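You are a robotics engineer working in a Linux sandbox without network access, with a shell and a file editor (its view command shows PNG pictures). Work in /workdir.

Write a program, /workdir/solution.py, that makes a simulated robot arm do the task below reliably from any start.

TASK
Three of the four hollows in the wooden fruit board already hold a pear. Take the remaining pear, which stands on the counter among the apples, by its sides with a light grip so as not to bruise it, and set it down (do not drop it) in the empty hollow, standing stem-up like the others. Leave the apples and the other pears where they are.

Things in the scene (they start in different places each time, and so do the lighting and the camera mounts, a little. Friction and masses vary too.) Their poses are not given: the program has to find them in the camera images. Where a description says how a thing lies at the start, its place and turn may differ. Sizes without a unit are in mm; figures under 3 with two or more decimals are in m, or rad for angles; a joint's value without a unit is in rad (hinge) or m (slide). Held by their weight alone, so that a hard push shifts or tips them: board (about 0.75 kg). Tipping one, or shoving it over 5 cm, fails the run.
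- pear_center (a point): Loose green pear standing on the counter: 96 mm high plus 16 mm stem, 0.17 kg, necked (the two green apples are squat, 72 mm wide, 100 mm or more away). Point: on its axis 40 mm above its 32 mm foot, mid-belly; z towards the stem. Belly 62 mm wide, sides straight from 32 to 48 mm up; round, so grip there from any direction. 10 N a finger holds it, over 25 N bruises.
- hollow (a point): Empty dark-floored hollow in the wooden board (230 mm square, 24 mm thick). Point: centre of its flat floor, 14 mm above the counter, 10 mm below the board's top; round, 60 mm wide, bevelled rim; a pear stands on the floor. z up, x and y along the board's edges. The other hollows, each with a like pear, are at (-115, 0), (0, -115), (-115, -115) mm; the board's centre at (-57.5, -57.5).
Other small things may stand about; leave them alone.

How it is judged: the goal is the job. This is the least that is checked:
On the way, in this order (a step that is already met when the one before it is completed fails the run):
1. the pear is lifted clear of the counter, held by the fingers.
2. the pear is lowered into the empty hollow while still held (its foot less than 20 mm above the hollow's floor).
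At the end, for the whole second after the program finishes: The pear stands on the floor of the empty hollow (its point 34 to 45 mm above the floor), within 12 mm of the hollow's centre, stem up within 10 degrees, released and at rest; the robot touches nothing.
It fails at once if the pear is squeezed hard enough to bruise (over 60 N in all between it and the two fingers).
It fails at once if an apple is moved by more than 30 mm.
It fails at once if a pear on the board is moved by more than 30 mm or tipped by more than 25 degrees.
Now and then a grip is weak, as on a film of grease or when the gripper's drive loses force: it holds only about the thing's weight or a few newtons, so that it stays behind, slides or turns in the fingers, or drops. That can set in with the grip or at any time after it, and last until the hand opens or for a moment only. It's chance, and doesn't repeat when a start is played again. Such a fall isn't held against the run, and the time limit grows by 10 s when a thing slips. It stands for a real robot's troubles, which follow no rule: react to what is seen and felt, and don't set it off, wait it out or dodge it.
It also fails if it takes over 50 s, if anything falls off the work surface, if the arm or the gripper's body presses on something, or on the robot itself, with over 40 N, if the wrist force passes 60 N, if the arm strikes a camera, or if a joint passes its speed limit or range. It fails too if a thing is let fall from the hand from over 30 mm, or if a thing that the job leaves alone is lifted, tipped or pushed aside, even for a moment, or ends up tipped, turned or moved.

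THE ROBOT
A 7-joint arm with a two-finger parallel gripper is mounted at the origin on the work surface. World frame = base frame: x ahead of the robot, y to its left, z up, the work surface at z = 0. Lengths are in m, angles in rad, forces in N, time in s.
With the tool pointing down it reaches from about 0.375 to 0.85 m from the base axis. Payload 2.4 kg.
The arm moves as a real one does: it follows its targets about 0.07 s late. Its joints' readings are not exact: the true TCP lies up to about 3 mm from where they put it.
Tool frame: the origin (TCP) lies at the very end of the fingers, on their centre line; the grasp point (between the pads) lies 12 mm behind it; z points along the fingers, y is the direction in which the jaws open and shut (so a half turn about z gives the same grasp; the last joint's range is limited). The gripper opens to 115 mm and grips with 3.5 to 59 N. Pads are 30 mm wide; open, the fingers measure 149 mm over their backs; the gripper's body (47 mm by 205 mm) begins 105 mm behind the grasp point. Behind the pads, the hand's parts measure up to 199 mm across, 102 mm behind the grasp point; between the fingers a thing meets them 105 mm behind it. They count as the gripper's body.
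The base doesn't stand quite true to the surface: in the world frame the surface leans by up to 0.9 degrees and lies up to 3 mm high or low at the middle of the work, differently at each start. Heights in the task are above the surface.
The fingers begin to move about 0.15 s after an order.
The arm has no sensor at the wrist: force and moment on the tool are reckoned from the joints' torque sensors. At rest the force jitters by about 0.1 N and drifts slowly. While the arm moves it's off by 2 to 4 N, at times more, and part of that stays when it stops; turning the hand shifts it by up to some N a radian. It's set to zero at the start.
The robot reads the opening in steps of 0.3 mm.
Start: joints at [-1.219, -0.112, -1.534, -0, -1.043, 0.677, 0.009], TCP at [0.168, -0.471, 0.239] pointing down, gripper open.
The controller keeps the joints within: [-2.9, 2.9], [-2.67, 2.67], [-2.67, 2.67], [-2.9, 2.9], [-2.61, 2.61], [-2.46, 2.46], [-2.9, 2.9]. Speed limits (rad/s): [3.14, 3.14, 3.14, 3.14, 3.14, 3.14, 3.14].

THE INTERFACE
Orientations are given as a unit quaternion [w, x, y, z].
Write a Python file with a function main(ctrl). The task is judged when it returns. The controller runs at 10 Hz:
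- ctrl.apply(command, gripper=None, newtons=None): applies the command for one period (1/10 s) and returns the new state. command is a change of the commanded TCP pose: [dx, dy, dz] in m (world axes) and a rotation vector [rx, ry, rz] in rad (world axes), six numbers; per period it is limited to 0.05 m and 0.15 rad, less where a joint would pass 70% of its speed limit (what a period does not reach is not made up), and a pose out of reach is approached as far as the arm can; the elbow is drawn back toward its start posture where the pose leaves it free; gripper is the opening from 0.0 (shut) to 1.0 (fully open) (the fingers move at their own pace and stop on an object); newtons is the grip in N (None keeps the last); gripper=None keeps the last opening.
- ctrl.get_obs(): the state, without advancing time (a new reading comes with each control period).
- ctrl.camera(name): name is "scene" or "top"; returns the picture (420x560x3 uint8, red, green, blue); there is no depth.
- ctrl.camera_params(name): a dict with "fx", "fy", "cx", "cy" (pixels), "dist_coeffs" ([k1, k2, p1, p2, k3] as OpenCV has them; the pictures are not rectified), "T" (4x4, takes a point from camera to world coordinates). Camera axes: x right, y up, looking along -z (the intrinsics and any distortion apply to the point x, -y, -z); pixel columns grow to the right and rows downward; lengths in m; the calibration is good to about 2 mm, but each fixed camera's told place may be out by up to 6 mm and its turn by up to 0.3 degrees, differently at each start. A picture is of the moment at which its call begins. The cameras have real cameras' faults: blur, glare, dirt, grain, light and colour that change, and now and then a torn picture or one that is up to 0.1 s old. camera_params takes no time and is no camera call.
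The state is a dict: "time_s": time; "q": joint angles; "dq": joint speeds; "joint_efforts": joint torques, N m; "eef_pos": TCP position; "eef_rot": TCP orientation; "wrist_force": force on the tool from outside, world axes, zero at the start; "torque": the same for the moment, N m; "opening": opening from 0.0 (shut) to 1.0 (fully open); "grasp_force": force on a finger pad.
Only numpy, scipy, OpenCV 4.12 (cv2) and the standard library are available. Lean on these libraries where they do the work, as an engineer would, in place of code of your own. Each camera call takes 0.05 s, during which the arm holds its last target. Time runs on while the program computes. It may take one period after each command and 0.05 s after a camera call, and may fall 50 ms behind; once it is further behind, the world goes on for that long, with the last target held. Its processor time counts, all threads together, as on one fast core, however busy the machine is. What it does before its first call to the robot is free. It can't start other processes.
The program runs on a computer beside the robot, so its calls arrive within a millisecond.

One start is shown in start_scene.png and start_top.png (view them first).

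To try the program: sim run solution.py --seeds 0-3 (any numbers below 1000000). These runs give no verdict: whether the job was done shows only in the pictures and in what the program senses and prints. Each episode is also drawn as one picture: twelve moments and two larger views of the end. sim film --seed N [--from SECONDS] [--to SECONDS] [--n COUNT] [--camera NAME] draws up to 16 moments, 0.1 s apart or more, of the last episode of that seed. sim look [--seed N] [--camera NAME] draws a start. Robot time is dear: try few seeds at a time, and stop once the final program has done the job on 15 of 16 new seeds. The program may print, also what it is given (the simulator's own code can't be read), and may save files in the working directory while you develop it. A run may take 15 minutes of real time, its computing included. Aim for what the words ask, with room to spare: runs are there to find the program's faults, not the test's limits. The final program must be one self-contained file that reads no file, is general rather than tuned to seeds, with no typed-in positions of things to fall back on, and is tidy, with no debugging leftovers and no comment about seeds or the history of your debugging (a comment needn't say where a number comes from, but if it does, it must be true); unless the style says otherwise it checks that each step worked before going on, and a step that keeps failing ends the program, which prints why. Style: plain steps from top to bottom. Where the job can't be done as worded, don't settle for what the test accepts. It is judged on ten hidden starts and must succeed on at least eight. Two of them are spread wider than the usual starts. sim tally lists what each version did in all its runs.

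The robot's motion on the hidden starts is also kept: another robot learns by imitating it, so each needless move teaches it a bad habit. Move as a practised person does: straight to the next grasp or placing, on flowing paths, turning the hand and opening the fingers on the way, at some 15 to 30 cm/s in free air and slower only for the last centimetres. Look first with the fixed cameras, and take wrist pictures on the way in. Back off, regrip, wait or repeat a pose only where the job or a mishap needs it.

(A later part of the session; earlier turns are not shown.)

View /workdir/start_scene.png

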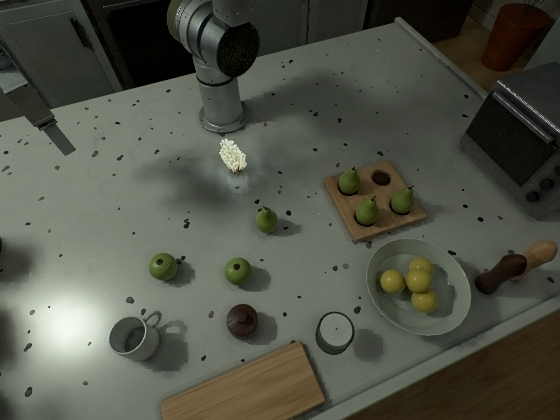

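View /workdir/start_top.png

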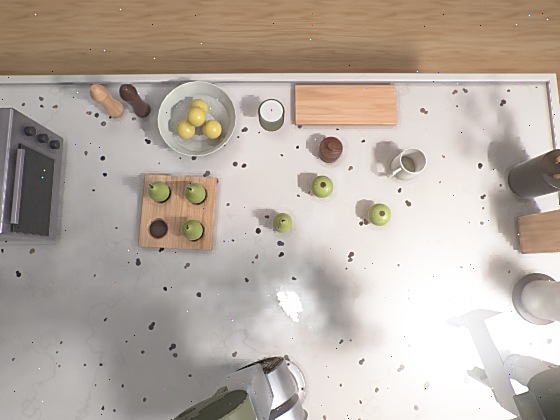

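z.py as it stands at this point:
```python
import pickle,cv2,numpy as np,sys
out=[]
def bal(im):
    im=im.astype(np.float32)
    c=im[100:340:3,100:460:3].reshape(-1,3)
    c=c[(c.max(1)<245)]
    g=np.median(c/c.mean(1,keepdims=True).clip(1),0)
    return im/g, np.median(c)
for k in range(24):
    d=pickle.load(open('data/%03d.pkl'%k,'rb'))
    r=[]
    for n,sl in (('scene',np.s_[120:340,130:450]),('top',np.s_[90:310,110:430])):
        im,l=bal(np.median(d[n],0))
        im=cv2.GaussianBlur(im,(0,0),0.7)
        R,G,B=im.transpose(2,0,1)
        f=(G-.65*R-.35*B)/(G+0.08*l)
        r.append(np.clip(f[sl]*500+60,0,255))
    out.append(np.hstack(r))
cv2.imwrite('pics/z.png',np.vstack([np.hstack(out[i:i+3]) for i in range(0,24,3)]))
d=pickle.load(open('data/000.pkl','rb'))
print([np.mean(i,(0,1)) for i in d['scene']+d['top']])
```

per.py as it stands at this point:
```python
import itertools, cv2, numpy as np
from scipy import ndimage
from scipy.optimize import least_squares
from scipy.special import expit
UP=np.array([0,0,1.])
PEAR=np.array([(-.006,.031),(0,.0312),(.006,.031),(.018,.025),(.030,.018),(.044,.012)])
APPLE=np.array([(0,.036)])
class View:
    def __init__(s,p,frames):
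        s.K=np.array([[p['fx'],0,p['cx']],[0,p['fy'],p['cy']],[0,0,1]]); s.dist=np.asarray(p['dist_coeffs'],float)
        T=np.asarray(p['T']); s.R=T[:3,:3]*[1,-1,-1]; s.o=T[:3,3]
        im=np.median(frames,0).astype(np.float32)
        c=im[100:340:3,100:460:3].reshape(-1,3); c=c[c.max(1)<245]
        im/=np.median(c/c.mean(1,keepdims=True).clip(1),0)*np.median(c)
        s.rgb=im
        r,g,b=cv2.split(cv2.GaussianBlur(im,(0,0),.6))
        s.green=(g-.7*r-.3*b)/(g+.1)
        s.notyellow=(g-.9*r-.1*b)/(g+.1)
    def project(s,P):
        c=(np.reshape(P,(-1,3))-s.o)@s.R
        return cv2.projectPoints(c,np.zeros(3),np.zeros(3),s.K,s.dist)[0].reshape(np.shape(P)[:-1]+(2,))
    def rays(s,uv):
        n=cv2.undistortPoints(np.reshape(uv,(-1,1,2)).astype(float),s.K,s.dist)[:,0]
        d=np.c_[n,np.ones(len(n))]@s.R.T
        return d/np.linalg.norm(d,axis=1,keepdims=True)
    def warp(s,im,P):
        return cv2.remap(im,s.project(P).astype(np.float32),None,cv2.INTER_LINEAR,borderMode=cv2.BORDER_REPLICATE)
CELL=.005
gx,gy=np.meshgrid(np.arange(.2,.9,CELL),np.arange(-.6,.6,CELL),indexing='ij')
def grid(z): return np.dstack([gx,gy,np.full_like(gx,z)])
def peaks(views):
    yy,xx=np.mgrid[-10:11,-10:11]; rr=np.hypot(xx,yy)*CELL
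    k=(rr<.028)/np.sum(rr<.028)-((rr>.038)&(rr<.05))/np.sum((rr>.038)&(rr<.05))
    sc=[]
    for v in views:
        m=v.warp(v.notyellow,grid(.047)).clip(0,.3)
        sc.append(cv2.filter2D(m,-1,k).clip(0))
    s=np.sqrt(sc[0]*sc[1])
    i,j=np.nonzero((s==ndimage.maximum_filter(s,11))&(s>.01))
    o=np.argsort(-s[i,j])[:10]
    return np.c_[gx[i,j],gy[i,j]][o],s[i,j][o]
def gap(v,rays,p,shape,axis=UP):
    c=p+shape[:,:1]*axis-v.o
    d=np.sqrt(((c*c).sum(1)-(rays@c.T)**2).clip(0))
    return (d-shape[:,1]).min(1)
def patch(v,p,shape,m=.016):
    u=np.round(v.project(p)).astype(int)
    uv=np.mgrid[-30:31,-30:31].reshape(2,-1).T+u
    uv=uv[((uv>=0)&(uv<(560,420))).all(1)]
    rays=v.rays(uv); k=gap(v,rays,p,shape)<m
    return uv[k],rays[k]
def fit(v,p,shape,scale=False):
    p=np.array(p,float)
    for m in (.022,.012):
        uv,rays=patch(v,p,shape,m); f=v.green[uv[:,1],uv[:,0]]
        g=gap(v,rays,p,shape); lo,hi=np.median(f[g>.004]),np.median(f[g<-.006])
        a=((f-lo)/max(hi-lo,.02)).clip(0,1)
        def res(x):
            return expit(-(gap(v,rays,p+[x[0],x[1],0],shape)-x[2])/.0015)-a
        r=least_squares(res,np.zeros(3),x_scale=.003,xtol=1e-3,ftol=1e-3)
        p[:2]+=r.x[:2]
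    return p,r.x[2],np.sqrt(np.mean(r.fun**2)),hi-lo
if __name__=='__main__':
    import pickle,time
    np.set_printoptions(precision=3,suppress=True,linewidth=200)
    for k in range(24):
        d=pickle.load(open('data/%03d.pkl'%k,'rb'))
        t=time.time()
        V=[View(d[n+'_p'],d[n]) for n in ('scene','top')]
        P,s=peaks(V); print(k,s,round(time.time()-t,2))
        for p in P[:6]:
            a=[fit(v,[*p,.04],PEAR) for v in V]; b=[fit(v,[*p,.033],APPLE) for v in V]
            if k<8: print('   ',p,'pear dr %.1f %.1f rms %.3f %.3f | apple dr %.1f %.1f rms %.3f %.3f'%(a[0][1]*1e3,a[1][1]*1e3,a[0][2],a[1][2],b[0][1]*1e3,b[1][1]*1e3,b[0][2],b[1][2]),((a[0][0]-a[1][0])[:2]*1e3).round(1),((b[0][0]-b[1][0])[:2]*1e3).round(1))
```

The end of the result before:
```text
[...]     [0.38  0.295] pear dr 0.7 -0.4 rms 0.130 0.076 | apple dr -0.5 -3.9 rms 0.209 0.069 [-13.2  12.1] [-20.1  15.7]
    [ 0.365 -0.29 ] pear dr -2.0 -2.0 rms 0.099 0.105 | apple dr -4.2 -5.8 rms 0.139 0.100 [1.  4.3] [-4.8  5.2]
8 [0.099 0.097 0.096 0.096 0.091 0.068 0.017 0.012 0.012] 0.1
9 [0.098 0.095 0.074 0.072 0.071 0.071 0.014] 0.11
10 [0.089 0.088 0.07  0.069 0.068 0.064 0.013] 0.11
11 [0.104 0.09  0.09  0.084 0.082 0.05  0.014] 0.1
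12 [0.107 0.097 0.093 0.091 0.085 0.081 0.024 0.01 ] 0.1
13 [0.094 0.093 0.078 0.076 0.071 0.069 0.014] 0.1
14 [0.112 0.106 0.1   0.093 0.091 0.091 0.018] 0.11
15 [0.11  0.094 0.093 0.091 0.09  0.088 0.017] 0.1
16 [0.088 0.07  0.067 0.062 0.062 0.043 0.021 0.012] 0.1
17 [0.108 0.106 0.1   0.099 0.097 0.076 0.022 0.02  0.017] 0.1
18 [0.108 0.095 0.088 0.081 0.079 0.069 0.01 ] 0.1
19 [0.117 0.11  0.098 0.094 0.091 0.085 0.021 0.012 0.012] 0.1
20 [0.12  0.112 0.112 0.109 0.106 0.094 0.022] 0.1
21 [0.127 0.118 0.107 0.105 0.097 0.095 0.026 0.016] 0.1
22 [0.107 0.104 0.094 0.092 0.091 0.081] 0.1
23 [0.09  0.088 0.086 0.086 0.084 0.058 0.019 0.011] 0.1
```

```bash
cd /workdir; mkdir -p log; python3 - <<'E'
src=open('per.py').read().split("if __name__")[0]
src+='''
from scipy.spatial.transform import Rotation as Rot
import pickle
def main(ctrl):
    V=[View(ctrl.camera_params(n),[ctrl.camera(n) for _ in range(1)]) for n in ('scene','top')]
    P,s=peaks(V); P=P[:6]
    B=[p for p in P if p[1]>.05]; L=[p for p in P if p[1]<.05]
    F=[[fit(v,[*p,.04],PEAR) for v in V] for p in L]
    f=min(F,key=lambda a:a[0][1]+a[1][1]); pear=(f[0][0]+f[1][0])/2
    B=np.array([np.mean([fit(v,[*p,.054],PEAR)[0] for v in V],0) for p in B])
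    c=np.argmin([np.linalg.norm(B-b,axis=1).sum() for b in B]); hol=B.sum(0)-2*B[c]
    print(pear,hol)
    log=[];pics=[]
    def R(o): return Rot.from_quat(o['eef_rot'],scalar_first=True)
    o=ctrl.get_obs(); st={'p':o['eef_pos'].copy(),'R':R(o)}
    def go(p,Rg,n,g=None,N=None,hold=4):
        p0,R0=st['p'].copy(),st['R']; rv=(Rg*R0.inv()).as_rotvec()
        for i in range(1,n+1+hold):
            t=min(i/n,1); t=t*t*(3-2*t)
            pn=p0+(p-p0)*t; Rn=Rot.from_rotvec(rv*t)*R0
            o=ctrl.apply(np.r_[pn-st['p'],(Rn*st['R'].inv()).as_rotvec()],g,N); st['p'],st['R']=pn,Rn
            log.append((o,pn,Rn.as_quat()))
        pics.append((ctrl.camera('scene'),ctrl.camera('top'),o))
        print(round(o['time_s'],1),((o['eef_pos']-p)*1e3).round(1),(R(o)*Rg.inv()).as_rotvec().round(3),o['wrist_force'].round(1),round(o['opening']*115,1),round(o['grasp_force'],1),o['q'].round(2))
    Rg=Rot.from_matrix(np.array([[-1,0,0],[0,1,0],[0,0,-1.]]))
    go(st['p'].copy(),st['R'],1)
    go(pear+[0,0,.11],Rg,25,.82)
    go(pear+[0,0,-.014],Rg,12)
    go(st['p'].copy(),Rg,8,0.,12)
    go(pear+[0,0,.14],Rg,12)
    go(hol+[0,0,.126],Rg,22)
    go(hol+[0,0,.01],Rg,10)
    go(hol+[0,0,-.018],Rg,14)
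    go(st['p'].copy(),Rg,5,.8)
    go(hol+[0,0,.12],Rg,10)
    pickle.dump((log,pics),open('log/t.pkl','wb'))
'''
open('t1.py','w').write(src)
E
sim run t1.py --seeds 8
```

```text
seed 8: ran (18.3 s)
  peaks (forces smoothed over 0.04 s; joint_speed as a share of its limit): {'wrist_N': 17.76, 'joint_speed': 0.22}
  printed:
    [ 0.62824157 -0.20567113  0.04      ] [0.45958994 0.31068555 0.054     ]
    0.6 [-0.  -0.1  0.1] [-0. -0. -0.] [ 2.7  1.7 -1.6] 115.0 0.0 [-1.22 -0.11 -1.54  0.   -1.05  0.68  0.01]
    3.6 [ 1.2 -6.2  8.9] [-0.001 -0.019 -0.   ] [ 6.6  0.9 -0.8] 94.4 0.0 [-0.32  0.34 -1.23  0.   -0.82  0.73 -0.32]
    5.3 [ 2.  -6.4  9.1] [-0.002 -0.021 -0.   ] [7.6 1.  0.8] 94.4 0.0 [-0.32  0.43 -1.36  0.01 -0.75  0.58 -0.32]
    6.6 [ 1.4 -6.2  8.8] [-0.001 -0.019 -0.   ] [ 7.5 -0.   1.5] 60.7 12.0 [-0.32  0.43 -1.36  0.01 -0.75  0.58 -0.32]
    8.3 [ 1.2 -5.7  8.7] [-0.001 -0.018  0.   ] [ 7.1  0.2 -3. ] 60.7 12.0 [-0.32  0.33 -1.18  0.01 -0.84  0.76 -0.32]
    11.0 [ 1.4 -6.2  9.1] [-0.001 -0.02   0.   ] [ 7.5  1.  -0.9] 60.7 12.0 [ 0.6   0.03 -1.5  -0.01 -0.96  0.64  0.6 ]
    12.5 [ 1.8 -5.9  9. ] [-0.001 -0.02   0.   ] [ 6.7  0.9 -0.6] 60.7 12.0 [ 0.6   0.1  -1.66 -0.01 -0.88  0.49  0.6 ]
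    14.4 [ 2.5 -4.9 12.7] [ 0.    -0.021  0.   ] [ 4.3  2.6 16.7] 60.7 12.0 [ 0.6   0.13 -1.68 -0.01 -0.85  0.46  0.61]
    15.4 [ 1.3 -6.2  8.3] [-0.001 -0.019  0.   ] [ 6.3  1.6 -0.8] 92.2 0.0 [ 0.6   0.13 -1.69 -0.01 -0.85  0.46  0.61]
    16.9 [ 1.5 -6.6  9. ] [-0.002 -0.019 -0.001] [ 6.9  1.7 -1.3] 92.2 0.0 [ 0.6   0.03 -1.51 -0.01 -0.96  0.63  0.6 ]
seed 8 drawn, picture: /workdir/pics/film_25_8.png
1 run
```

View /workdir/pics/film_25_8.png

```bash
cd /workdir; cat > z.py <<'E'
import pickle,cv2,numpy as np
log,pics=pickle.load(open('log/t.pkl','rb'))
np.set_printoptions(precision=1,suppress=True,linewidth=200)
for o,p,q in log: print(round(o['time_s'],1),(p*1e3),(o['eef_pos']-p)*1e3,o['wrist_force'],o['torque'].round(2).tolist(),round(o['opening']*115,1),round(o['grasp_force'],1))
im=np.vstack([np.hstack([pics[i][c][20:340,100:480] for i in (2,3,4,6,7)]) for c in (0,1)])
cv2.imwrite('pics/z.png',im[...,::-1])
E
python3 z.py
```

View /workdir/pics/z.png

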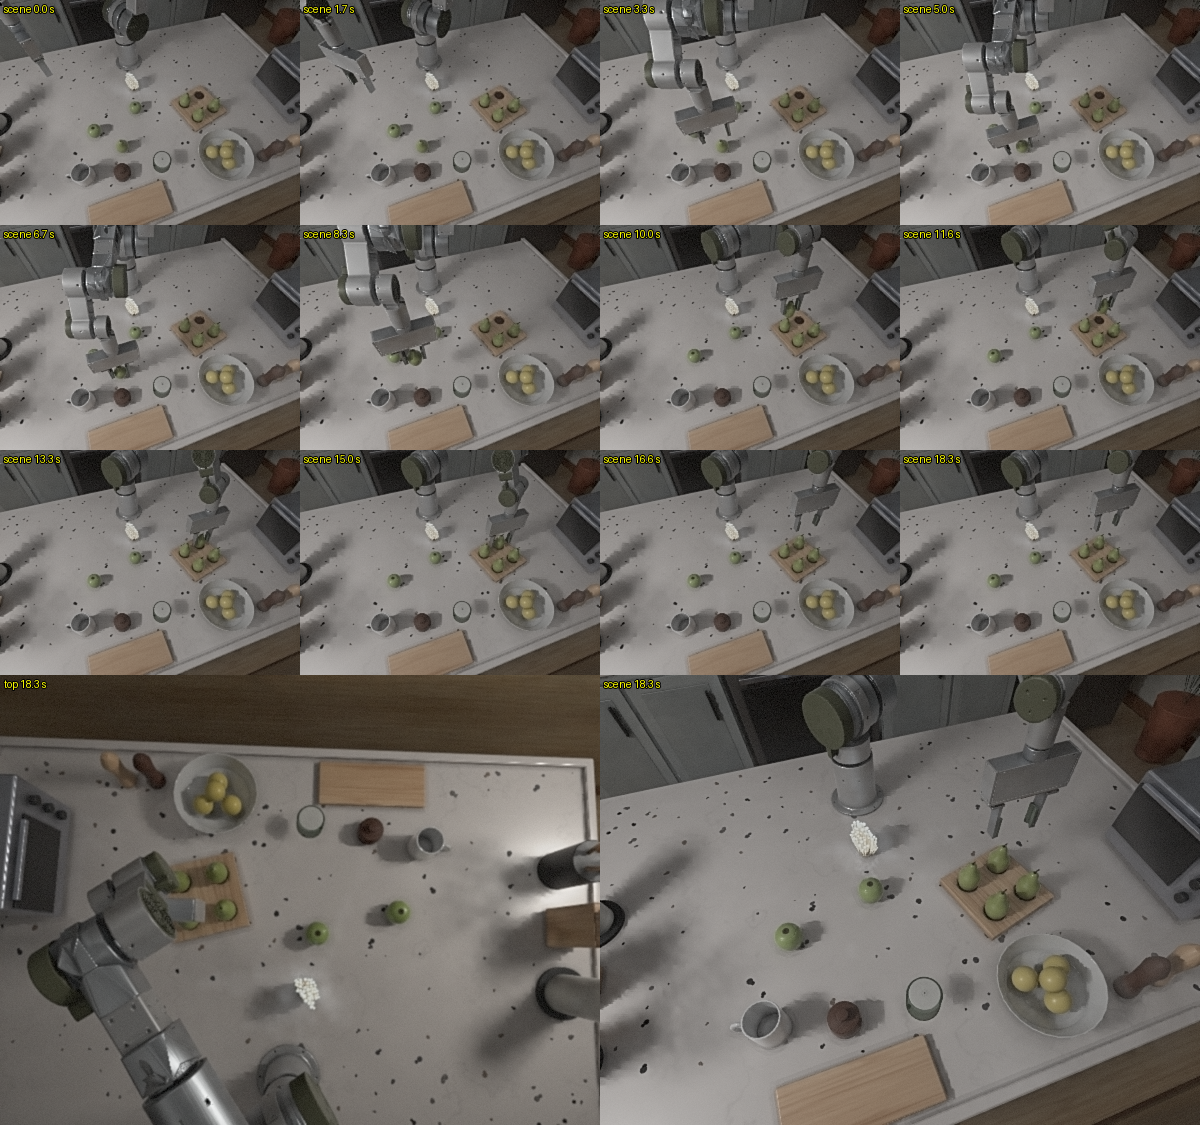

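```text
0.2 [ 166.5 -464.7  229.5] [ 0.  -0.2  0.3] [1.4 0.  0.5] [-0.06, 0.01, 0.11] 115.0 0.0
0.3 [ 166.5 -464.7  229.5] [-0.  -0.1  0.2] [1.4 1.6 0.2] [-0.04, 0.01, 0.08] 115.0 0.0
0.4 [ 166.5 -464.7  229.5] [ 0.  -0.1  0.2] [ 2.4  1.8 -0.4] [0.0, -0.01, 0.16] 115.0 0.0
0.5 [ 166.5 -464.7  229.5] [ 0.  -0.2  0.3] [ 2.7  2.  -1.6] [0.11, -0.04, 0.17] 115.0 0.0
0.6 [ 166.5 -464.7  229.5] [-0.  -0.1  0.1] [ 2.7  1.7 -1.6] [0.1, -0.03, 0.2] 115.0 0.0
0.8 [ 168.7 -463.5  229.1] [-2.1 -1.3  0.5] [ 1.9  1.1 -1.1] [0.05, 0.02, 0.17] 115.0 0.0
0.9 [ 174.9 -460.   228. ] [-5.3 -3.7  2. ] [-0.7  0.2 -2.4] [0.09, 0.06, -0.0] 112.4 0.0
1.0 [ 184.9 -454.4  226.3] [-6.2 -8.1  7. ] [-1.5  0.7 -0.1] [-0.05, 0.08, -0.1] 101.5 0.0
1.1 [ 198.2 -446.9  224. ] [ -7.  -11.   10.3] [-0.9  0.4 -0.8] [0.05, 0.05, -0.04] 95.4 0.0
1.2 [ 214.5 -437.8  221.2] [ -8.4 -12.   10.7] [ 0.4  0.5 -0.3] [0.01, 0.06, 0.06] 94.4 0.0
1.3 [ 233.5 -427.1  217.9] [-10.1 -12.9  11.1] [ 1.   1.  -1.1] [0.09, 0.05, 0.11] 94.4 0.0
1.4 [ 254.8 -415.1  214.3] [-11.8 -13.2  11.3] [ 0.2 -0.2 -0.7] [0.05, 0.05, 0.07] 94.4 0.0
1.5 [ 278.1 -402.1  210.3] [-13.8 -13.   11.7] [ 0.4  0.9 -1.5] [0.11, 0.06, 0.08] 94.4 0.0
1.6 [ 302.9 -388.2  206. ] [-14.5 -14.2  14.4] [2.7 0.1 0.7] [0.01, 0.04, 0.26] 94.4 0.0
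1.7 [ 329.  -373.5  201.5] [-15.3 -14.9  14.7] [2.9 2.2 0.1] [0.03, 0.02, 0.29] 94.4 0.0
1.8 [ 356.  -358.4  196.9] [-17.5 -13.5  12.2] [ 1.   0.3 -1. ] [0.11, 0.04, 0.11] 94.4 0.0
1.9 [ 383.5 -342.9  192.1] [-18.7 -13.2  11.1] [ 1.6 -0.1 -0.3] [0.04, 0.02, 0.14] 94.4 0.0
2.0 [ 411.2 -327.4  187.4] [-18.5 -13.8  11.3] [2.4 0.7 0.5] [0.0, -0.0, 0.22] 94.4 0.0
2.1 [ 438.7 -312.   182.6] [-17.9 -14.4  11.1] [ 2.5 -0.3 -2.1] [0.19, 0.08, 0.18] 94.4 0.0
2.2 [ 465.7 -296.8  178. ] [-16.9 -14.8  10.9] [ 4.9  0.5 -0.2] [0.05, -0.0, 0.38] 94.4 0.0
2.3 [ 491.8 -282.2  173.5] [-16.6 -14.4  10.6] [ 4.3  0.2 -0.3] [0.06, -0.01, 0.3] 94.4 0.0
2.4 [ 516.7 -268.3  169.2] [-15.9 -14.   10.2] [ 5.9 -0.2 -1.4] [0.12, 0.04, 0.35] 94.4 0.0
2.5 [ 539.9 -255.2  165.2] [-15.  -13.4   9.7] [ 5.   1.3 -0.6] [0.05, -0.01, 0.38] 94.4 0.0
2.6 [ 561.2 -243.3  161.5] [-13.7 -12.6   9.2] [ 5.1 -0.9 -1.2] [0.1, 0.01, 0.22] 94.4 0.0
2.7 [ 580.2 -232.6  158.3] [-12.4 -11.7   8.6] [ 5.6  1.  -0. ] [0.05, -0.06, 0.33] 94.4 0.0
2.8 [ 596.6 -223.4  155.5] [-10.8 -10.8   8. ] [ 7.3  0.2 -0.3] [0.06, -0.05, 0.37] 94.4 0.0
2.9 [ 609.9 -216.   153.2] [-8.9 -9.6  7.4] [ 6.   0.9 -1.8] [0.11, 0.03, 0.35] 94.4 0.0
3.0 [ 619.8 -210.4  151.4] [-6.2 -8.3  7.4] [ 7.3 -0.3 -1.7] [0.13, 0.02, 0.31] 94.4 0.0
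3.1 [ 626.1 -206.9  150.4] [-2.9 -7.6  8.1] [ 5.8  1.9 -0.1] [0.05, -0.1, 0.37] 94.4 0.0
3.2 [ 628.2 -205.7  150. ] [-0.  -6.5  8.2] [6.6 2.3 0.1] [0.04, -0.11, 0.42] 94.4 0.0
3.3 [ 628.2 -205.7  150. ] [ 1.1 -6.3  8.5] [ 7.1  1.  -0.6] [0.05, -0.01, 0.39] 94.4 0.0
3.4 [ 628.2 -205.7  150. ] [ 1.2 -6.5  9. ] [ 6.2  0.9 -0.3] [0.03, 0.02, 0.36] 94.4 0.0
3.5 [ 628.2 -205.7  150. ] [ 1.1 -6.2  8.7] [ 6.2  1.2 -0.6] [0.05, 0.02, 0.39] 94.4 0.0
3.6 [ 628.2 -205.7  150. ] [ 1.2 -6.2  8.9] [ 6.6  0.9 -0.8] [0.07, 0.06, 0.37] 94.4 0.0
3.8 [ 628.2 -205.7  147.6] [ 1.6 -6.3 11.4] [ 7.4  1.9 -0.7] [0.06, 0.05, 0.49] 94.4 0.0
3.9 [ 628.2 -205.7  140.8] [ 2.9 -6.9 17.6] [5.7 3.  0.1] [0.07, 0.09, 0.5] 94.4 0.0
4.0 [ 628.2 -205.7  130.6] [ 4.4 -7.3 20.1] [ 7.5 -0.8  1.2] [0.0, -0.05, 0.29] 94.4 0.0
4.1 [ 628.2 -205.7  117.9] [ 2.  -6.3 18.3] [ 6.4  2.  -0.2] [0.03, 0.02, 0.45] 94.4 0.0
4.2 [ 628.2 -205.7  103.4] [ 1.5 -6.1 17.9] [5.8 2.  0.2] [0.01, -0.02, 0.43] 94.4 0.0
4.3 [ 628.2 -205.7   88. ] [ 1.6 -6.2 18.2] [8.2 1.6 1.5] [-0.05, -0.11, 0.52] 94.4 0.0
4.4 [ 628.2 -205.7   72.6] [ 1.4 -6.1 17.9] [7.3 2.2 0.5] [-0.01, -0.05, 0.51] 94.4 0.0
4.5 [ 628.2 -205.7   58.1] [ 1.2 -6.1 17.1] [ 7.5  0.7 -0.5] [0.04, 0.02, 0.42] 94.4 0.0
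4.6 [ 628.2 -205.7   45.4] [ 1.1 -6.  15.9] [5.7 1.  0.2] [0.01, -0.03, 0.35] 94.4 0.0
4.7 [ 628.2 -205.7   35.2] [ 1.1 -6.  14.2] [7.1 3.6 0.7] [-0.03, -0.1, 0.6] 94.4 0.0
4.8 [ 628.2 -205.7   28.4] [ 1.  -6.  12.1] [ 6.4  2.4 -0.2] [-0.0, -0.05, 0.48] 94.4 0.0
4.9 [ 628.2 -205.7   26. ] [ 0.9 -6.   9.5] [ 7.8  0.8 -0.4] [0.0, -0.03, 0.42] 94.4 0.0
5.0 [ 628.2 -205.7   26. ] [ 1.4 -6.2  8.7] [6.6 2.1 0.7] [-0.03, -0.08, 0.46] 94.4 0.0
5.1 [ 628.2 -205.7   26. ] [ 2.  -6.4  9.2] [7.1 1.2 1.2] [-0.03, -0.1, 0.43] 94.4 0.0
5.2 [ 628.2 -205.7   26. ] [ 1.5 -6.2  8.7] [7.4 1.7 0.7] [-0.02, -0.05, 0.48] 94.4 0.0
5.3 [ 628.2 -205.7   26. ] [ 2.  -6.4  9.1] [7.6 1.  0.8] [-0.0, -0.04, 0.44] 94.4 0.0
5.5 [ 628.2 -205.7   26. ] [ 2.1 -6.4  9.1] [7.4 1.5 0.8] [-0.02, -0.06, 0.46] 94.4 0.0
5.6 [ 628.2 -205.7   26. ] [ 1.8 -6.3  8.8] [ 7.2  1.9 -0.1] [0.02, 0.0, 0.48] 91.5 0.0
5.7 [ 628.2 -205.7   26. ] [ 2.2 -6.3  9. ] [ 7.2  2.5 -0.6] [0.21, 0.05, 0.45] 80.9 0.2
5.8 [ 628.2 -205.7   26. ] [ 1.6 -6.1  8.8] [ 7.3  2.  -0.4] [0.18, 0.06, 0.45] 68.7 0.2
5.9 [ 628.2 -205.7   26. ] [ 1.4 -6.2  8.8] [ 6.9  1.  -0.2] [0.04, 0.06, 0.39] 60.7 12.0
6.0 [ 628.2 -205.7   26. ] [ 1.4 -6.2  8.8] [6.8 0.4 0.1] [0.0, 0.02, 0.37] 60.7 12.0
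6.1 [ 628.2 -205.7   26. ] [ 1.4 -6.2  8.8] [7.  0.3 0.1] [0.02, -0.02, 0.37] 60.7 12.0
6.2 [ 628.2 -205.7   26. ] [ 1.4 -6.2  8.8] [7.4 0.2 0. ] [0.02, -0.05, 0.36] 60.7 12.0
6.3 [ 628.2 -205.7   26. ] [ 1.4 -6.2  8.8] [7.4 0.2 1.7] [0.02, -0.05, 0.37] 60.7 12.0
6.4 [ 628.2 -205.7   26. ] [ 1.4 -6.2  8.8] [7.5 0.2 2.3] [-0.0, -0.08, 0.37] 60.7 12.0
6.5 [ 628.2 -205.7   26. ] [ 1.4 -6.2  8.8] [7.8 0.1 1.8] [0.0, -0.1, 0.37] 60.7 12.0
6.6 [ 628.2 -205.7   26. ] [ 1.4 -6.2  8.8] [ 7.5 -0.   1.5] [0.01, -0.07, 0.37] 60.7 12.0
6.8 [ 628.2 -205.7   29. ] [ 1.1 -6.1  5.8] [ 7.8  0.  -1.3] [0.03, -0.04, 0.37] 60.7 12.0
6.9 [ 628.2 -205.7   37.4] [-0.5 -5.5 -1.7] [ 9.6  1.2 -4.2] [0.08, 0.02, 0.54] 60.7 12.0
7.0 [ 628.2 -205.7   50.1] [-2.  -5.  -5.1] [ 5.5  2.2 -3.9] [0.11, 0.15, 0.42] 60.7 12.0
7.1 [ 628.2 -205.7   65.9] [ 1.2 -6.  -3.1] [ 6.5  2.2 -2.8] [0.06, 0.04, 0.46] 60.7 12.0
7.2 [ 628.2 -205.7   83.9] [ 2.3 -6.1 -1.9] [ 6.7  0.8 -3.9] [0.16, 0.16, 0.37] 60.7 12.0
7.3 [ 628.2 -205.7  103. ] [ 1.9 -6.  -2. ] [ 6.   1.  -4.3] [0.15, 0.2, 0.35] 60.7 12.0
7.4 [ 628.2 -205.7  122.1] [ 2.  -6.  -1.7] [ 5.6  0.3 -1. ] [-0.0, -0.02, 0.29] 60.7 12.0
7.5 [ 628.2 -205.7  140.1] [ 2.1 -6.1 -0.8] [ 7.5  1.  -1.4] [0.04, 0.04, 0.42] 60.7 12.0
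7.6 [ 628.2 -205.7  155.9] [ 2.1 -6.   0.6] [ 7.3  1.9 -2. ] [0.08, 0.07, 0.49] 60.7 12.0
7.7 [ 628.2 -205.7  168.6] [ 2.1 -6.1  2.5] [ 5.9  1.8 -2.9] [0.12, 0.14, 0.42] 60.7 12.0
7.8 [ 628.2 -205.7  177. ] [ 2.2 -6.   5.1] [ 6.4  0.6 -1.4] [0.05, 0.05, 0.35] 60.7 12.0
7.9 [ 628.2 -205.7  180. ] [ 2.2 -6.1  8.3] [ 7.2  0.8 -2.2] [0.09, 0.11, 0.41] 60.7 12.0
8.0 [ 628.2 -205.7  180. ] [ 1.8 -5.9  9.2] [ 7.3  0.8 -2.3] [0.08, 0.08, 0.42] 60.7 12.0
8.1 [ 628.2 -205.7  180. ] [ 1.3 -5.7  8.7] [ 6.4 -0.3 -1.7] [0.02, 0.01, 0.28] 60.7 12.0
8.2 [ 628.2 -205.7  180. ] [ 1.7 -5.9  9.3] [ 7.4 -0.6 -1.7] [0.06, 0.02, 0.31] 60.7 12.0
8.3 [ 628.2 -205.7  180. ] [ 1.2 -5.7  8.7] [ 7.1  0.2 -3. ] [0.07, 0.07, 0.36] 60.7 12.0
8.5 [ 627.2 -202.6  180. ] [ 2.  -8.7  9.2] [ 6.7  0.5 -3.2] [0.03, 0.1, 0.4] 60.7 12.0
8.6 [ 624.3 -193.6  180. ] [  4.3 -14.   11.1] [ 7.  -2.  -1.2] [-0.14, -0.05, 0.29] 60.7 12.0
8.7 [ 619.7 -179.5  180. ] [  4.8 -16.   10.3] [ 8.2 -0.1 -1.9] [-0.07, -0.05, 0.43] 60.7 12.0
8.8 [ 613.5 -160.7  180. ] [  5.3 -17.9   9.7] [ 7.2  0.2 -1.3] [-0.11, -0.06, 0.4] 60.7 12.0
8.9 [ 606.1 -137.8  180. ] [  6.4 -19.8  10.2] [ 7.2  1.1 -3.6] [0.05, 0.1, 0.44] 60.7 12.0
9.0 [ 597.5 -111.4  180. ] [  7.2 -21.8  10.7] [ 8.2 -1.3 -2.9] [0.01, 0.08, 0.35] 60.7 12.0
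9.1 [587.9 -82.1 180. ] [  7.8 -23.4  11. ] [ 8.1 -0.1 -2.6] [0.01, 0.07, 0.44] 60.7 12.0
9.2 [577.6 -50.5 180. ] [  8.3 -24.7  11.4] [ 6.2 -0.3 -2.3] [0.01, 0.06, 0.3] 60.7 12.0
9.3 [566.7 -17.1 180. ] [  8.7 -25.6  11.7] [ 7.4  1.1 -1.7] [-0.0, 0.03, 0.46] 60.7 12.0
9.4 [555.4  17.4 180. ] [  8.9 -26.2  11.9] [ 7.4  0.5 -3.1] [0.07, 0.14, 0.42] 60.7 12.0
9.5 [543.9  52.5 180. ] [  8.9 -26.4  12.1] [ 6.   1.3 -2.4] [0.05, 0.11, 0.39] 60.7 12.0
9.6 [532.4  87.6 180. ] [  8.8 -26.3  12.3] [ 8.3  0.7 -1.2] [0.0, 0.03, 0.46] 60.7 12.0
9.7 [521.2 122.1 180. ] [  8.5 -25.8  12.4] [ 5.7 -0.4 -1.3] [0.01, 0.03, 0.27] 60.7 12.0
9.8 [510.3 155.5 180. ] [  8.1 -25.   12.4] [ 6.6  0.1 -0.9] [0.02, 0.02, 0.33] 60.7 12.0
9.9 [499.9 187.1 180. ] [  7.6 -23.8  12.4] [ 7.5  0.4 -1.5] [0.05, 0.07, 0.4] 60.7 12.0
10.0 [490.4 216.4 180. ] [  6.3 -22.5  12.2] [ 5.9  1.1 -3.5] [0.17, 0.17, 0.33] 60.7 12.0
10.1 [481.8 242.8 180. ] [  4.2 -21.2  11.9] [ 6.   2.7 -2.3] [0.13, 0.11, 0.45] 60.7 12.0
10.2 [474.3 265.7 180. ] [  2.8 -19.3  11.4] [ 7.2  1.4 -0.7] [0.05, -0.02, 0.42] 60.7 12.0
10.3 [468.1 284.5 180. ] [  2.1 -16.7  11.4] [ 7.1  0.9 -3.8] [0.23, 0.2, 0.36] 60.7 12.0
10.4 [463.5 298.7 180. ] [  1.  -13.8  11.3] [ 6.2  1.2 -2.6] [0.18, 0.11, 0.31] 60.7 12.0
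10.5 [460.6 307.6 180. ] [  0.8 -10.6  11.1] [ 6.2  1.6 -1.9] [0.17, 0.05, 0.35] 60.7 12.0
10.6 [459.6 310.7 180. ] [ 0.6 -7.2 10.1] [ 7.   2.3 -1.4] [0.15, 0.02, 0.43] 60.7 12.0
10.7 [459.6 310.7 180. ] [ 0.7 -6.3  9.3] [ 6.9  1.4 -1. ] [0.03, -0.05, 0.4] 60.7 12.0
10.8 [459.6 310.7 180. ] [ 1.1 -6.6  9.2] [ 7.5  1.1 -1.1] [-0.01, -0.04, 0.44] 60.7 12.0
10.9 [459.6 310.7 180. ] [ 1.4 -6.4  9.2] [ 8.   0.1 -1.4] [0.01, -0.02, 0.39] 60.7 12.0
11.0 [459.6 310.7 180. ] [ 1.4 -6.2  9.1] [ 7.5  1.  -0.9] [0.01, -0.03, 0.43] 60.7 12.0
11.2 [459.6 310.7 176.8] [ 1.7 -6.1 12.2] [ 7.2  1.5 -1.5] [0.02, 0.03, 0.47] 60.7 12.0
11.3 [459.6 310.7 167.9] [ 3.4 -5.1 19. ] [7.1 1.4 0.1] [0.03, -0.02, 0.44] 60.7 12.0
11.4 [459.6 310.7 154.9] [ 3.5 -5.  20.4] [ 7.6  1.7 -1.9] [0.09, 0.05, 0.46] 60.7 12.0
11.5 [459.6 310.7 139.2] [ 1.5 -6.2 19.4] [ 6.2  1.2 -1.5] [0.01, 0.03, 0.4] 60.7 12.0
11.6 [459.6 310.7 122. ] [ 1.5 -6.3 19.3] [ 7.   2.  -0.8] [-0.01, -0.04, 0.48] 60.7 12.0
11.7 [459.6 310.7 104.8] [ 1.3 -6.3 18.9] [ 5.8  1.9 -0.7] [-0.02, -0.05, 0.43] 60.7 12.0
11.8 [459.6 310.7  89.1] [ 1.  -6.5 17.7] [ 6.6  0.6 -1.4] [0.0, -0.02, 0.37] 60.7 12.0
11.9 [459.6 310.7  76.1] [ 0.9 -6.5 15.8] [ 6.6  1.7 -2.5] [0.04, 0.04, 0.45] 60.7 12.0
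12.0 [459.6 310.7  67.2] [ 0.8 -6.5 13.1] [ 5.9  1.1 -2.2] [0.03, -0.01, 0.35] 60.7 12.0
12.1 [459.6 310.7  64. ] [ 0.7 -6.6  9.6] [ 5.   0.8 -3. ] [0.06, 0.04, 0.29] 60.7 12.0
12.2 [459.6 310.7  64. ] [ 1.2 -6.2  8.5] [ 6.2  1.2 -1.7] [0.03, -0.02, 0.37] 60.7 12.0
12.3 [459.6 310.7  64. ] [ 1.9 -5.8  9. ] [ 6.7  1.6 -1. ] [0.04, -0.07, 0.4] 60.7 12.0
12.4 [459.6 310.7  64. ] [ 1.4 -6.1  8.6] [ 6.7  0.6 -0.8] [-0.05, -0.05, 0.38] 60.7 12.0
12.5 [459.6 310.7  64. ] [ 1.8 -5.9  9. ] [ 6.7  0.9 -0.6] [-0.0, -0.06, 0.38] 60.7 12.0
12.7 [459.6 310.7  63.6] [ 1.8 -5.9  9.4] [ 7.2  1.  -0.8] [0.01, -0.07, 0.4] 60.7 12.0
12.8 [459.6 310.7  62.4] [ 1.5 -6.1 10.2] [ 7.4  1.1 -1.3] [-0.0, -0.01, 0.46] 60.7 12.0
12.9 [459.6 310.7  60.7] [ 2.2 -5.6 11.4] [ 7.3  2.  -1.4] [0.03, -0.02, 0.48] 60.7 12.0
13.0 [459.6 310.7  58.4] [ 2.1 -5.7 11.6] [ 8.   1.7 -1.7] [0.04, 0.0, 0.5] 60.7 12.0
13.1 [459.6 310.7  55.8] [ 1.6 -6.  11.1] [ 6.4  2.  -2.7] [0.07, 0.09, 0.45] 60.7 12.0
13.2 [459.6 310.7  53. ] [ 1.5 -6.  10.9] [ 7.5  2.4 -3. ] [0.08, 0.09, 0.53] 60.7 12.0
13.3 [459.6 310.7  50. ] [ 1.5 -6.  10.9] [ 7.6  1.7 -2.3] [0.06, 0.06, 0.48] 60.7 12.0
13.4 [459.6 310.7  47. ] [ 1.4 -6.1 10.8] [ 7.1  0.6 -2. ] [0.04, 0.03, 0.39] 60.7 12.0
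13.5 [459.6 310.7  44.2] [ 1.8 -5.4 11.5] [6.  1.3 4.4] [0.17, 0.25, 0.35] 60.7 12.0
13.6 [459.6 310.7  41.6] [ 3.  -4.3 13.1] [ 4.4  2.9 12.1] [0.32, 0.51, 0.35] 60.7 12.0
13.7 [459.6 310.7  39.3] [ 3.8 -3.  13.2] [5.  6.4 6.1] [0.98, 0.51, 0.46] 60.7 12.0
13.8 [459.6 310.7  37.6] [ 2.3 -5.  11.2] [ 3.8  5.  12.9] [0.52, 0.55, 0.65] 60.7 12.0
13.9 [459.6 310.7  36.4] [ 2.4 -5.  12.3] [ 4.3  3.7 14.1] [0.2, 0.75, 0.58] 60.7 12.0
14.0 [459.6 310.7  36. ] [ 2.5 -4.9 12.7] [ 4.2  2.9 16. ] [-0.01, 0.82, 0.58] 60.7 12.0
14.1 [459.6 310.7  36. ] [ 2.5 -4.9 12.7] [ 4.1  3.  16.9] [-0.06, 0.84, 0.6] 60.7 12.0
14.2 [459.6 310.7  36. ] [ 2.5 -4.9 12.7] [ 4.   2.6 16.7] [-0.03, 0.87, 0.58] 60.7 12.0
14.3 [459.6 310.7  36. ] [ 2.5 -4.9 12.7] [ 4.   2.7 16.9] [-0.01, 0.88, 0.57] 60.7 12.0
14.4 [459.6 310.7  36. ] [ 2.5 -4.9 12.7] [ 4.3  2.6 16.7] [-0.01, 0.88, 0.58] 60.7 12.0
14.6 [459.6 310.7  36. ] [ 2.5 -4.9 12.7] [ 4.3  2.7 16.8] [-0.02, 0.88, 0.59] 60.7 12.0
14.7 [459.6 310.7  36. ] [ 3.4 -4.7 11. ] [ 8.8  2.3 -0.4] [0.16, -0.14, 0.45] 63.6 0.0
14.8 [459.6 310.7  36. ] [ 0.9 -6.3  8.2] [ 6.9  0.5 -1.8] [0.04, 0.11, 0.41] 74.2 0.0
14.9 [459.6 310.7  36. ] [ 1.5 -6.1  8.6] [ 6.2  1.7 -1.9] [0.11, 0.16, 0.44] 86.4 0.0
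15.0 [459.6 310.7  36. ] [ 1.  -6.3  8.2] [ 5.5  1.8 -2.1] [0.09, 0.19, 0.45] 91.2 0.0
15.1 [459.6 310.7  36. ] [ 1.5 -6.   8.6] [ 6.4  1.1 -1.2] [0.09, 0.09, 0.39] 91.8 0.0
15.2 [459.6 310.7  36. ] [ 1.2 -6.2  8.3] [ 6.4  1.5 -0.3] [0.01, 0.01, 0.44] 91.8 0.0
15.3 [459.6 310.7  36. ] [ 1.5 -6.   8.5] [6.4 1.9 0.2] [0.04, -0.02, 0.43] 92.2 0.0
15.4 [459.6 310.7  36. ] [ 1.3 -6.2  8.3] [ 6.3  1.6 -0.8] [0.05, 0.04, 0.42] 92.2 0.0
15.6 [459.6 310.7  39.9] [ 1.4 -6.3  4.5] [ 6.8  1.7 -0.9] [0.06, 0.04, 0.45] 92.2 0.0
15.7 [459.6 310.7  50.4] [-0.7 -7.8 -4.6] [ 8.2  1.5 -3. ] [0.09, 0.06, 0.5] 92.2 0.0
15.8 [459.6 310.7  65.8] [-1.8 -8.7 -7. ] [ 6.3  1.8 -1.9] [0.03, 0.06, 0.47] 92.2 0.0
15.9 [459.6 310.7  84.6] [ 1.7 -6.3 -4.4] [ 8.1  1.6 -2.5] [0.17, 0.14, 0.47] 92.2 0.0
16.0 [459.6 310.7 105. ] [ 2.1 -6.1 -3.5] [ 7.4  1.3 -2.1] [0.11, 0.13, 0.44] 92.2 0.0
16.1 [459.6 310.7 125.4] [ 2.2 -6.1 -2.7] [ 6.   1.  -1.3] [0.08, 0.1, 0.36] 92.2 0.0
16.2 [459.6 310.7 144.2] [ 2.3 -6.  -1.2] [ 5.7  0.4 -2.2] [0.14, 0.16, 0.3] 92.2 0.0
16.3 [459.6 310.7 159.6] [ 2.4 -6.   1. ] [ 5.8  0.8 -1.6] [0.13, 0.15, 0.34] 92.2 0.0
16.4 [459.6 310.7 170.1] [ 2.5 -6.   4.1] [ 6.5  1.4 -1.1] [0.11, 0.12, 0.42] 92.2 0.0
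16.5 [459.6 310.7 174. ] [ 2.5 -6.   8.1] [ 6.6  2.2 -1. ] [0.12, 0.12, 0.47] 92.2 0.0
16.6 [459.6 310.7 174. ] [ 1.9 -6.4  9.4] [ 7.8  2.8 -1.4] [0.1, 0.12, 0.57] 92.2 0.0
16.7 [459.6 310.7 174. ] [ 1.5 -6.7  8.9] [ 8.2  2.  -1.2] [0.05, 0.07, 0.56] 92.2 0.0
16.8 [459.6 310.7 174. ] [ 1.7 -6.5  9.3] [ 7.1  2.6 -1.1] [0.1, 0.08, 0.52] 92.2 0.0
16.9 [459.6 310.7 174. ] [ 1.5 -6.6  9. ] [ 6.9  1.7 -1.3] [0.07, 0.07, 0.46] 92.2 0.0
```

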